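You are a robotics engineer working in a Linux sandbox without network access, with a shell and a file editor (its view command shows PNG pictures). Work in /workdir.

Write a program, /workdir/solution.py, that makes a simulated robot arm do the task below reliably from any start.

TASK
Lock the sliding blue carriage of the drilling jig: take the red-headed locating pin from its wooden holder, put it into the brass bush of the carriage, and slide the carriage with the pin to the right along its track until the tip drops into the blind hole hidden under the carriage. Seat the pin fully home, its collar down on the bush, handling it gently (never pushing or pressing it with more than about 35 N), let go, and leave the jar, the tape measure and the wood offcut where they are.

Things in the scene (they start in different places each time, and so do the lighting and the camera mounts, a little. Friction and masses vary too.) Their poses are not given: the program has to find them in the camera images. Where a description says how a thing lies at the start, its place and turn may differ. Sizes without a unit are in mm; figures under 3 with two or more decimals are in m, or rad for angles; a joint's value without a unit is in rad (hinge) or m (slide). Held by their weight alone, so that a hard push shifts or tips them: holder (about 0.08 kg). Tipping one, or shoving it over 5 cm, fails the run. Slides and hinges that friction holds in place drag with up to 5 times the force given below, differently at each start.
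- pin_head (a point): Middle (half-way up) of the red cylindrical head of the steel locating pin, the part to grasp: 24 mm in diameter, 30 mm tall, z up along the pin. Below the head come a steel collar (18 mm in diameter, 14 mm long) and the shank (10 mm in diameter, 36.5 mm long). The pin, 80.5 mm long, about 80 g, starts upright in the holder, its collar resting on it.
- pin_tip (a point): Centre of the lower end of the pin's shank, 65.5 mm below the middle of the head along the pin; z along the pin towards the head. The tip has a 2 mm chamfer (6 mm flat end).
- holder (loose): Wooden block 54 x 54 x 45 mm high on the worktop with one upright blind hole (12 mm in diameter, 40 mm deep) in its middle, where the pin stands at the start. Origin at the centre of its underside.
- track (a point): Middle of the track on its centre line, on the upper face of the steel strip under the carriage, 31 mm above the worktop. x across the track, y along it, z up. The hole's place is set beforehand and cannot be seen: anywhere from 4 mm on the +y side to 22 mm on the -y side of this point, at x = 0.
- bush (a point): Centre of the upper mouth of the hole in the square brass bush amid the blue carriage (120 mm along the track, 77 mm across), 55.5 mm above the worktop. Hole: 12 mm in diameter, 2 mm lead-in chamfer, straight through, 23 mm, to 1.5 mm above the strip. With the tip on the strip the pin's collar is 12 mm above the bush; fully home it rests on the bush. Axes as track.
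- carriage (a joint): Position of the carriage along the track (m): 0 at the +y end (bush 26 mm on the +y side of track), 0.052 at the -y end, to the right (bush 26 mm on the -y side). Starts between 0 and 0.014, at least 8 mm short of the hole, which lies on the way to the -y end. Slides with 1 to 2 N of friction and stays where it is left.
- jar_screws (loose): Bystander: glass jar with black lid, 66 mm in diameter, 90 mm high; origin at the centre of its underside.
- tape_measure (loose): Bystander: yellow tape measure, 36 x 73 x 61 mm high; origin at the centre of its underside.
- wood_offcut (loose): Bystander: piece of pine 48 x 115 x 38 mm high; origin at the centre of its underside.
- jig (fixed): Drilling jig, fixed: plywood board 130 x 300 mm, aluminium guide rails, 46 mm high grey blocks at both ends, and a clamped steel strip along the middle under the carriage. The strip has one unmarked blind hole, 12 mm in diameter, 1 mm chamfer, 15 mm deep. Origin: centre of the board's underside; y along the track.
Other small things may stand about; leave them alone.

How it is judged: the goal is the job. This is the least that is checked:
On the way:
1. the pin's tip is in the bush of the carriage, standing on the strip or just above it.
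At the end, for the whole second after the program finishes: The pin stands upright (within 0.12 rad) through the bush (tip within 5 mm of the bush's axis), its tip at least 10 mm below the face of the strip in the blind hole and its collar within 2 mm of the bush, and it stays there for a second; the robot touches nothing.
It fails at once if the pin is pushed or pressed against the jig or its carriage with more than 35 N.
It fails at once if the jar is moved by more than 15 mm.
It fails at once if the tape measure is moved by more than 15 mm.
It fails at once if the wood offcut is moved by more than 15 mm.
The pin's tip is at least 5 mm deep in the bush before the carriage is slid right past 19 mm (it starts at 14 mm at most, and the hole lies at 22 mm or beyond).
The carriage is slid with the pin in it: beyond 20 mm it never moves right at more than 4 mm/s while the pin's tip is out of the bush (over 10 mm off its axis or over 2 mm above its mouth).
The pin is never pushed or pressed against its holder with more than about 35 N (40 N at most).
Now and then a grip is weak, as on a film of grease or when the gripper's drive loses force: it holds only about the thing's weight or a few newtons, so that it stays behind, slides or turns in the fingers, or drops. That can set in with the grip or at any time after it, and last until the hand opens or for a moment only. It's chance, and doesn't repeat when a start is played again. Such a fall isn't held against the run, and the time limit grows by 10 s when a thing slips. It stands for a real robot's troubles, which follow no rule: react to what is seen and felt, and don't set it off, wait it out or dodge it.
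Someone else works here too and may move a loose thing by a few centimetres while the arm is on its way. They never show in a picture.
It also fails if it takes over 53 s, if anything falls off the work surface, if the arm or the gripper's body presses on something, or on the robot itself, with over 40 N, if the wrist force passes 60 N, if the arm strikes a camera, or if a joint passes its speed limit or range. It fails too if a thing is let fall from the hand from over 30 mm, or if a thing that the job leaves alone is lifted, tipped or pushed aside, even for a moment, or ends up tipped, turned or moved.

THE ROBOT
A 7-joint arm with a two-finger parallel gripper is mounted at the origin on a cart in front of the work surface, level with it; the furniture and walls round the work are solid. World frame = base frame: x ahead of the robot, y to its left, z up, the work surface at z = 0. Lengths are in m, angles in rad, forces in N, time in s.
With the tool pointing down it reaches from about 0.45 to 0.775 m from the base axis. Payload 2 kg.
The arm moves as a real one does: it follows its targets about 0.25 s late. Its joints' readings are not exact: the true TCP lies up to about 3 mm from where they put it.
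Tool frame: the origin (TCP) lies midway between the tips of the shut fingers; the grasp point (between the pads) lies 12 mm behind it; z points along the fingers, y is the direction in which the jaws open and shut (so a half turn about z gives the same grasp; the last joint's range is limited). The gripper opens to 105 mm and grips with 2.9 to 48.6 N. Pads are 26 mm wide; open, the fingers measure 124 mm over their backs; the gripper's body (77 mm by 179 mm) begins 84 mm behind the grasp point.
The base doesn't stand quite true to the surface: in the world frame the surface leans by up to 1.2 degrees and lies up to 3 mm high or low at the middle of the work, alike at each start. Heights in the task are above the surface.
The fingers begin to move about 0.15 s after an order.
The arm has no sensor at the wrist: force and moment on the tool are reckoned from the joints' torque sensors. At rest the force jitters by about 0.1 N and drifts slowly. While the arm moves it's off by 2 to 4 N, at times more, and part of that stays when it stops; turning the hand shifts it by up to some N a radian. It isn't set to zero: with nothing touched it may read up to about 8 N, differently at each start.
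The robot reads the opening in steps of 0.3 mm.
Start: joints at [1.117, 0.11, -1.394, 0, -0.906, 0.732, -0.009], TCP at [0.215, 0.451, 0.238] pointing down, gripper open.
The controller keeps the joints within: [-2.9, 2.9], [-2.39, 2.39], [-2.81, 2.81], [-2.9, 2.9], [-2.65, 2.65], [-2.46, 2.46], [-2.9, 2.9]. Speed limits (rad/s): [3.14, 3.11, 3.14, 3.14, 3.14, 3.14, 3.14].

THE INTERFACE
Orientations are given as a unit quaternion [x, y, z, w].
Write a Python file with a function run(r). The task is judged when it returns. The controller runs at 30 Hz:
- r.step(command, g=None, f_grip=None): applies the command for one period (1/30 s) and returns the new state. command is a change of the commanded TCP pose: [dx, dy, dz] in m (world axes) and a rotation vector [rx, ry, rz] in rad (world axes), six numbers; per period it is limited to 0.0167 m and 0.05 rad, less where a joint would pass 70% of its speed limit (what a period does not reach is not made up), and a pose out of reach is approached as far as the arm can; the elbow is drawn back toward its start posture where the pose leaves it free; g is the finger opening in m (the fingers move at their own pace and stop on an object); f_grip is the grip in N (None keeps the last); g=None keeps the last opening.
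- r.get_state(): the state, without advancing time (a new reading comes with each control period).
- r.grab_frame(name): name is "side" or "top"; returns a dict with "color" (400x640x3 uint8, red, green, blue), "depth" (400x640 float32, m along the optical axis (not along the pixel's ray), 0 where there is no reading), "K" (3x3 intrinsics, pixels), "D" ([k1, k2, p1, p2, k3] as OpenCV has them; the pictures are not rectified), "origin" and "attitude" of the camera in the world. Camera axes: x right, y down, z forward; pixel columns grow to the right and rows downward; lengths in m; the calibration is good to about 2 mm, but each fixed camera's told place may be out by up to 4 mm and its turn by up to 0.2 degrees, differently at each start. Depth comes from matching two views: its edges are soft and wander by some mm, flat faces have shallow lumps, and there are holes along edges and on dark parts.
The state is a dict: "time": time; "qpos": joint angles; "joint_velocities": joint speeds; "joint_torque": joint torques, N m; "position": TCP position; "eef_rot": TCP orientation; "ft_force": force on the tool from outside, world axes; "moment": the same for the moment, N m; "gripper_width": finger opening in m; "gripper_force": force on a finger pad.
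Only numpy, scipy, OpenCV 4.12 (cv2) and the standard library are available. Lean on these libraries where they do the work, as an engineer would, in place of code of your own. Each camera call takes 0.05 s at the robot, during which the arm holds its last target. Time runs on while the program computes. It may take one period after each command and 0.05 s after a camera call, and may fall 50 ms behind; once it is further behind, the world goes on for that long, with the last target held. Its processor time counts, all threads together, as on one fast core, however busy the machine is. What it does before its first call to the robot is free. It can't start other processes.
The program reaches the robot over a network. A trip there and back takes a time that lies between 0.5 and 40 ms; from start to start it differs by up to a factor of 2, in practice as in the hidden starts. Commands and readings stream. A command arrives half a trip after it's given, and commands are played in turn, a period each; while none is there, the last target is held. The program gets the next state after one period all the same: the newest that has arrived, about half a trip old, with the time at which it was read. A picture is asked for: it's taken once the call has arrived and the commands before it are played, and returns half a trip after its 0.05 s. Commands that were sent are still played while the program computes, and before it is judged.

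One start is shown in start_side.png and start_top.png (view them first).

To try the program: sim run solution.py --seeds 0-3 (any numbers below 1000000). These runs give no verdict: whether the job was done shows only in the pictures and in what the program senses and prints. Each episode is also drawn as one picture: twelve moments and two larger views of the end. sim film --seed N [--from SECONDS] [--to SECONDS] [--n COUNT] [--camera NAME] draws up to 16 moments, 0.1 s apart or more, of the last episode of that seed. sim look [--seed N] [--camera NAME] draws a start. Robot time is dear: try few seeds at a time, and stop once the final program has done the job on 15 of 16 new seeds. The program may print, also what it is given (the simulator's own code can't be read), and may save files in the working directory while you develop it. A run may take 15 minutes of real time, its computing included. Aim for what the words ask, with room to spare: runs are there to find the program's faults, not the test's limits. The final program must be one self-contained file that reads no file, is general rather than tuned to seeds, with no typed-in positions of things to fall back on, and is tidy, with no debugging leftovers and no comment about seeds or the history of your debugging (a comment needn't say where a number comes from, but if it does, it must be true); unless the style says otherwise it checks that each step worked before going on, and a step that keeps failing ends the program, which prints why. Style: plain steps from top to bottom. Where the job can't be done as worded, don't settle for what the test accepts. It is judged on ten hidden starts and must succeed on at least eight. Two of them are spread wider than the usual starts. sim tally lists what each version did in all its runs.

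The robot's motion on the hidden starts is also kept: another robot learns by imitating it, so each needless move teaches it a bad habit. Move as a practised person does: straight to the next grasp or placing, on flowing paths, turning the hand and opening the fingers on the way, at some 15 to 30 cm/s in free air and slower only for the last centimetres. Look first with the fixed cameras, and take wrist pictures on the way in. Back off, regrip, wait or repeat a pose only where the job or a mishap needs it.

View /workdir/start_side.png

View /workdir/start_top.png

```bash
cd /workdir; ls -la; sim --help; sim run --help; sim film --help; sim look --help; nproc; python3 -V
```

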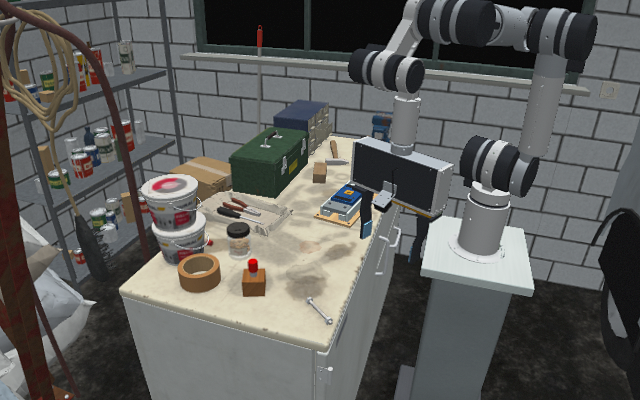

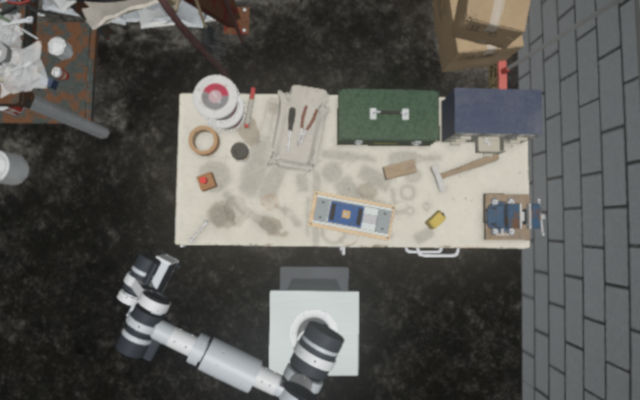

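```text
total 700
drwxr-xr-x  3 agent agent   4096 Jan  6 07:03 .
drwxr-xr-x 23 root  root    4096 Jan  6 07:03 ..
drwxr-xr-x  2 agent agent   4096 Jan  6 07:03 pics
-rw-r--r--  1 agent agent 402070 Jan  1  1970 start_side.png
-rw-r--r--  1 agent agent 295461 Jan  1  1970 start_top.png
usage: sim [-h] {run,look,film,tally} ...

positional arguments:
  {run,look,film,tally}

options:
  -h, --help            show this help message and exit
usage: sim run [-h] [--seeds SEEDS] [--film] program

positional arguments:
  program

options:
  -h, --help     show this help message and exit
  --seeds SEEDS
  --film
usage: sim film [-h] [--seed SEED] [--from START] [--to STOP] [--n N]
                [--camera CAMERA]

options:
  -h, --help       show this help message and exit
  --seed SEED
  --from START
  --to STOP
  --n N
  --camera CAMERA
usage: sim look [-h] [--seed SEED] [--camera CAMERA]

options:
  -h, --help       show this help message and exit
  --seed SEED
  --camera CAMERA
4
Python 3.13.15
```

```bash
cd /workdir; mkdir -p dev; cat > dev/probe.py <<'E'
import numpy as np, pickle, os, glob
def run(r):
    s=r.get_state(); print(s)
    fr=[]
    for i in range(3):
        for n in ("top","side"):
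            f=r.grab_frame(n); fr.append((n,f))
    print(r.get_state()['time'])
    for n,f in fr[:2]:
        print(n,{k:v for k,v in f.items() if k not in('color','depth')})
    k=len(glob.glob('/workdir/dev/p*.pkl'))
    pickle.dump((s,fr),open('/workdir/dev/p%d.pkl'%k,'wb'))
E
sim run dev/probe.py --seeds 0-3; ls dev pics; sim tally
```

```text
seed 0: ran (1.69 s)
  peaks (forces smoothed over 0.04 s; joint_speed as a share of its limit): {'wrist_N': 0.08, 'joint_speed': 0.0}
  printed:
    {'time': 0.0, 'qpos': array([ 1.11709143e+00,  1.10672568e-01, -1.39453432e+00,  8.26872491e-05,
           -9.06093777e-01,  7.31659541e-01, -8.87564848e-03]), 'joint_velocities': array([-0.00272529, -0.0011095 , -0.00282904, -0.00044063,  0.00127734,
            0.00397692,  0.00025866]), 'joint_torque': array([  0.23170273, -32.31209776,  17.7867772 ,  -0.31782061,
             0.81863929,   0.60287421,   0.10649084]), 'position': array([0.21498995, 0.45113908, 0.2378782 ]), 'eef_rot': array([-5.33713840e-01,  8.45664867e-01, -3.24712050e-04, -6.03168810e-04]), 'ft_force': array([ 1.62255009,  1.23917096, -1.9557248 ]), 'moment': array([ 0.27071549, -0.21047655,  0.09022412]), 'gripper_force': 0.0, 'gripper_width': 0.10507000000000001}
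    0.3833
    top {'K': array([[468.36225934,   0.        , 319.29463686],
           [  0.        , 468.36225934, 193.65422199],
           [  0.        ,   0.        ,   1.        ]]), 'D': array([-0.04810124,  0.        ,  0.        ,  0.        ,  0.        ]), 'origin': array([ 0.39324079, -0.0183877 ,  1.68154189]), 'attitude': array([ 0.70774885, -0.70536793,  0.02010733, -0.03381331])}
    side {'K': array([[426.2681472 ,   0.        , 320.46477516],
           [  0.        , 426.2681472 , 198.42749688],
           [  0.        ,   0.        ,   1.        ]]), 'D': array([-0.0994738,  0.       ,  0.       ,  0.       ,  0.       ]), 'origin': array([0.13902972, 1.10940669, 0.69546507]), 'attitude': array([-0.12174391,  0.84681679, -0.51067058,  0.08541252])}
seed 1: ran (1.69 s)
  peaks (forces smoothed over 0.04 s; joint_speed as a share of its limit): {'wrist_N': 0.08, 'joint_speed': 0.0}
  printed:
    {'time': 0.0, 'qpos': array([ 1.11710714e+00,  1.10686962e-01, -1.39455622e+00,  6.70532800e-05,
           -9.06089341e-01,  7.31701085e-01, -8.90669324e-03]), 'joint_velocities': array([-2.32771065e-03, -9.97876814e-05,  2.35817077e-03,  1.91143649e-03,
            1.61862147e-03,  1.91317022e-03,  1.03759352e-03]), 'joint_torque': array([  0.13327003, -31.25000145,  18.29352606,  -0.35077558,
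             1.98258149,  -0.29560762,   0.13179195]), 'position': array([0.21497964, 0.45112102, 0.23786139]), 'eef_rot': array([-5.33733157e-01,  8.45652646e-01, -3.50652344e-04, -6.30278204e-04]), 'ft_force': array([-0.33468991, -2.52130317, -0.54046369]), 'moment': array([-0.02500831, -0.03494572,  0.12528395]), 'gripper_force': 0.0, 'gripper_width': 0.10507000000000001}
    0.3833
    top {'K': array([[468.36225934,   0.        , 319.29463686],
           [  0.        , 468.36225934, 193.65422199],
           [  0.        ,   0.        ,   1.        ]]), 'D': array([-0.04810124,  0.        ,  0.        ,  0.        ,  0.        ]), 'origin': array([ 0.39549098, -0.02977074,  1.67840965]), 'attitude': array([-0.69977562,  0.7137778 , -0.01430898,  0.02511142])}
    side {'K': array([[426.2681472 ,   0.        , 320.46477516],
           [  0.        , 426.2681472 , 198.42749688],
           [  0.        ,   0.        ,   1.        ]]), 'D': array([-0.0994738,  0.       ,  0.       ,  0.       ,  0.       ]), 'origin': array([0.15655315, 1.11412877, 0.71853253]), 'attitude': array([-0.11735369,  0.85279865, -0.50298642,  0.07724784])}
seed 2: ran (1.71 s)
  peaks (forces smoothed over 0.04 s; joint_speed as a share of its limit): {'wrist_N': 0.08, 'joint_speed': 0.0}
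  printed:
    {'time': 0.0, 'qpos': array([ 1.11712828e+00,  1.10687499e-01, -1.39454612e+00,  8.12225876e-05,
           -9.06106429e-01,  7.31713686e-01, -8.89622590e-03]), 'joint_velocities': array([ 0.0016884 ,  0.000985  ,  0.00105201, -0.00242275,  0.00128299,
            0.00052589,  0.00019716]), 'joint_torque': array([-2.27322370e-01, -3.24162853e+01,  1.84982745e+01, -4.55548948e-01,
            1.55880674e+00,  2.11582721e-02, -5.65930422e-03]), 'position': array([0.21496163, 0.45112163, 0.23786439]), 'eef_rot': array([-5.33738063e-01,  8.45649540e-01, -3.49945768e-04, -6.42549040e-04]), 'ft_force': array([-0.13811612,  0.14091628, -2.03495088]), 'moment': array([-0.08567186, -0.13079701, -0.007724  ]), 'gripper_force': 0.0, 'gripper_width': 0.10507000000000001}
    0.4
    top {'K': array([[468.36225934,   0.        , 319.29463686],
           [  0.        , 468.36225934, 193.65422199],
           [  0.        ,   0.        ,   1.        ]]), 'D': array([-0.04810124,  0.        ,  0.        ,  0.        ,  0.        ]), 'origin': array([ 0.38000607, -0.03688987,  1.70490009]), 'attitude': array([-0.69590362,  0.7171033 , -0.01736101,  0.03434532])}
    side {'K': array([[426.2681472 ,   0.        , 320.46477516],
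           [  0.        , 426.2681472 , 198.42749688],
           [  0.        ,   0.        ,   1.        ]]), 'D': array([-0.0994738,  0.       ,  0.       ,  0.       ,  0.       ]), 'origin': array([0.16107963, 1.10795461, 0.71313725]), 'attitude': array([-0.12134805,  0.85085735, -0.50348885,  0.08840469])}
seed 3: ran (1.68 s)
  peaks (forces smoothed over 0.04 s; joint_speed as a share of its limit): {'wrist_N': 0.08, 'joint_speed': 0.0}
  printed:
    {'time': 0.0, 'qpos': array([ 1.11711305e+00,  1.10684673e-01, -1.39456181e+00,  7.94376698e-05,
           -9.06068202e-01,  7.31692809e-01, -8.89127324e-03]), 'joint_velocities': array([ 2.69200193e-04,  1.52159251e-03, -1.11388982e-03, -1.78971965e-03,
           -3.42353123e-05, -1.80487324e-03, -1.57400845e-04]), 'joint_torque': array([ 1.21330825e-01, -3.06504661e+01,  1.64841414e+01, -4.33802977e-01,
            9.96807912e-01,  1.99191843e-01,  2.24805479e-02]), 'position': array([0.21497644, 0.45113293, 0.23786145]), 'eef_rot': array([-5.33729486e-01,  8.45654973e-01, -3.38533544e-04, -6.22420763e-04]), 'ft_force': array([0.99228419, 0.88366794, 1.82645926]), 'moment': array([-0.00695468, -0.02178185,  0.00169265]), 'gripper_force': 0.0, 'gripper_width': 0.10507000000000001}
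    0.375
    top {'K': array([[468.36225934,   0.        , 319.29463686],
           [  0.        , 468.36225934, 193.65422199],
           [  0.        ,   0.        ,   1.        ]]), 'D': array([-0.04810124,  0.        ,  0.        ,  0.        ,  0.        ]), 'origin': array([ 0.39548972, -0.03734372,  1.70023056]), 'attitude': array([-0.70199197,  0.71141052, -0.0135791 ,  0.0302977 ])}
    side {'K': array([[426.2681472 ,   0.        , 320.46477516],
           [  0.        , 426.2681472 , 198.42749688],
           [  0.        ,   0.        ,   1.        ]]), 'D': array([-0.0994738,  0.       ,  0.       ,  0.       ,  0.       ]), 'origin': array([0.13868649, 1.10468136, 0.70941278]), 'attitude': array([-0.14824235,  0.84820482, -0.50261735,  0.07712709])}
4 run
dev:
p0.pkl
p1.pkl
p2.pkl
p3.pkl
probe.py

pics:
version 1, dev/probe.py: 4 runs, on seeds 0-3; peak wrist force 0 N, highest fall 0 mm, largest shift of a thing to be left alone 0 mm
The program as it stands hasn't run.
```

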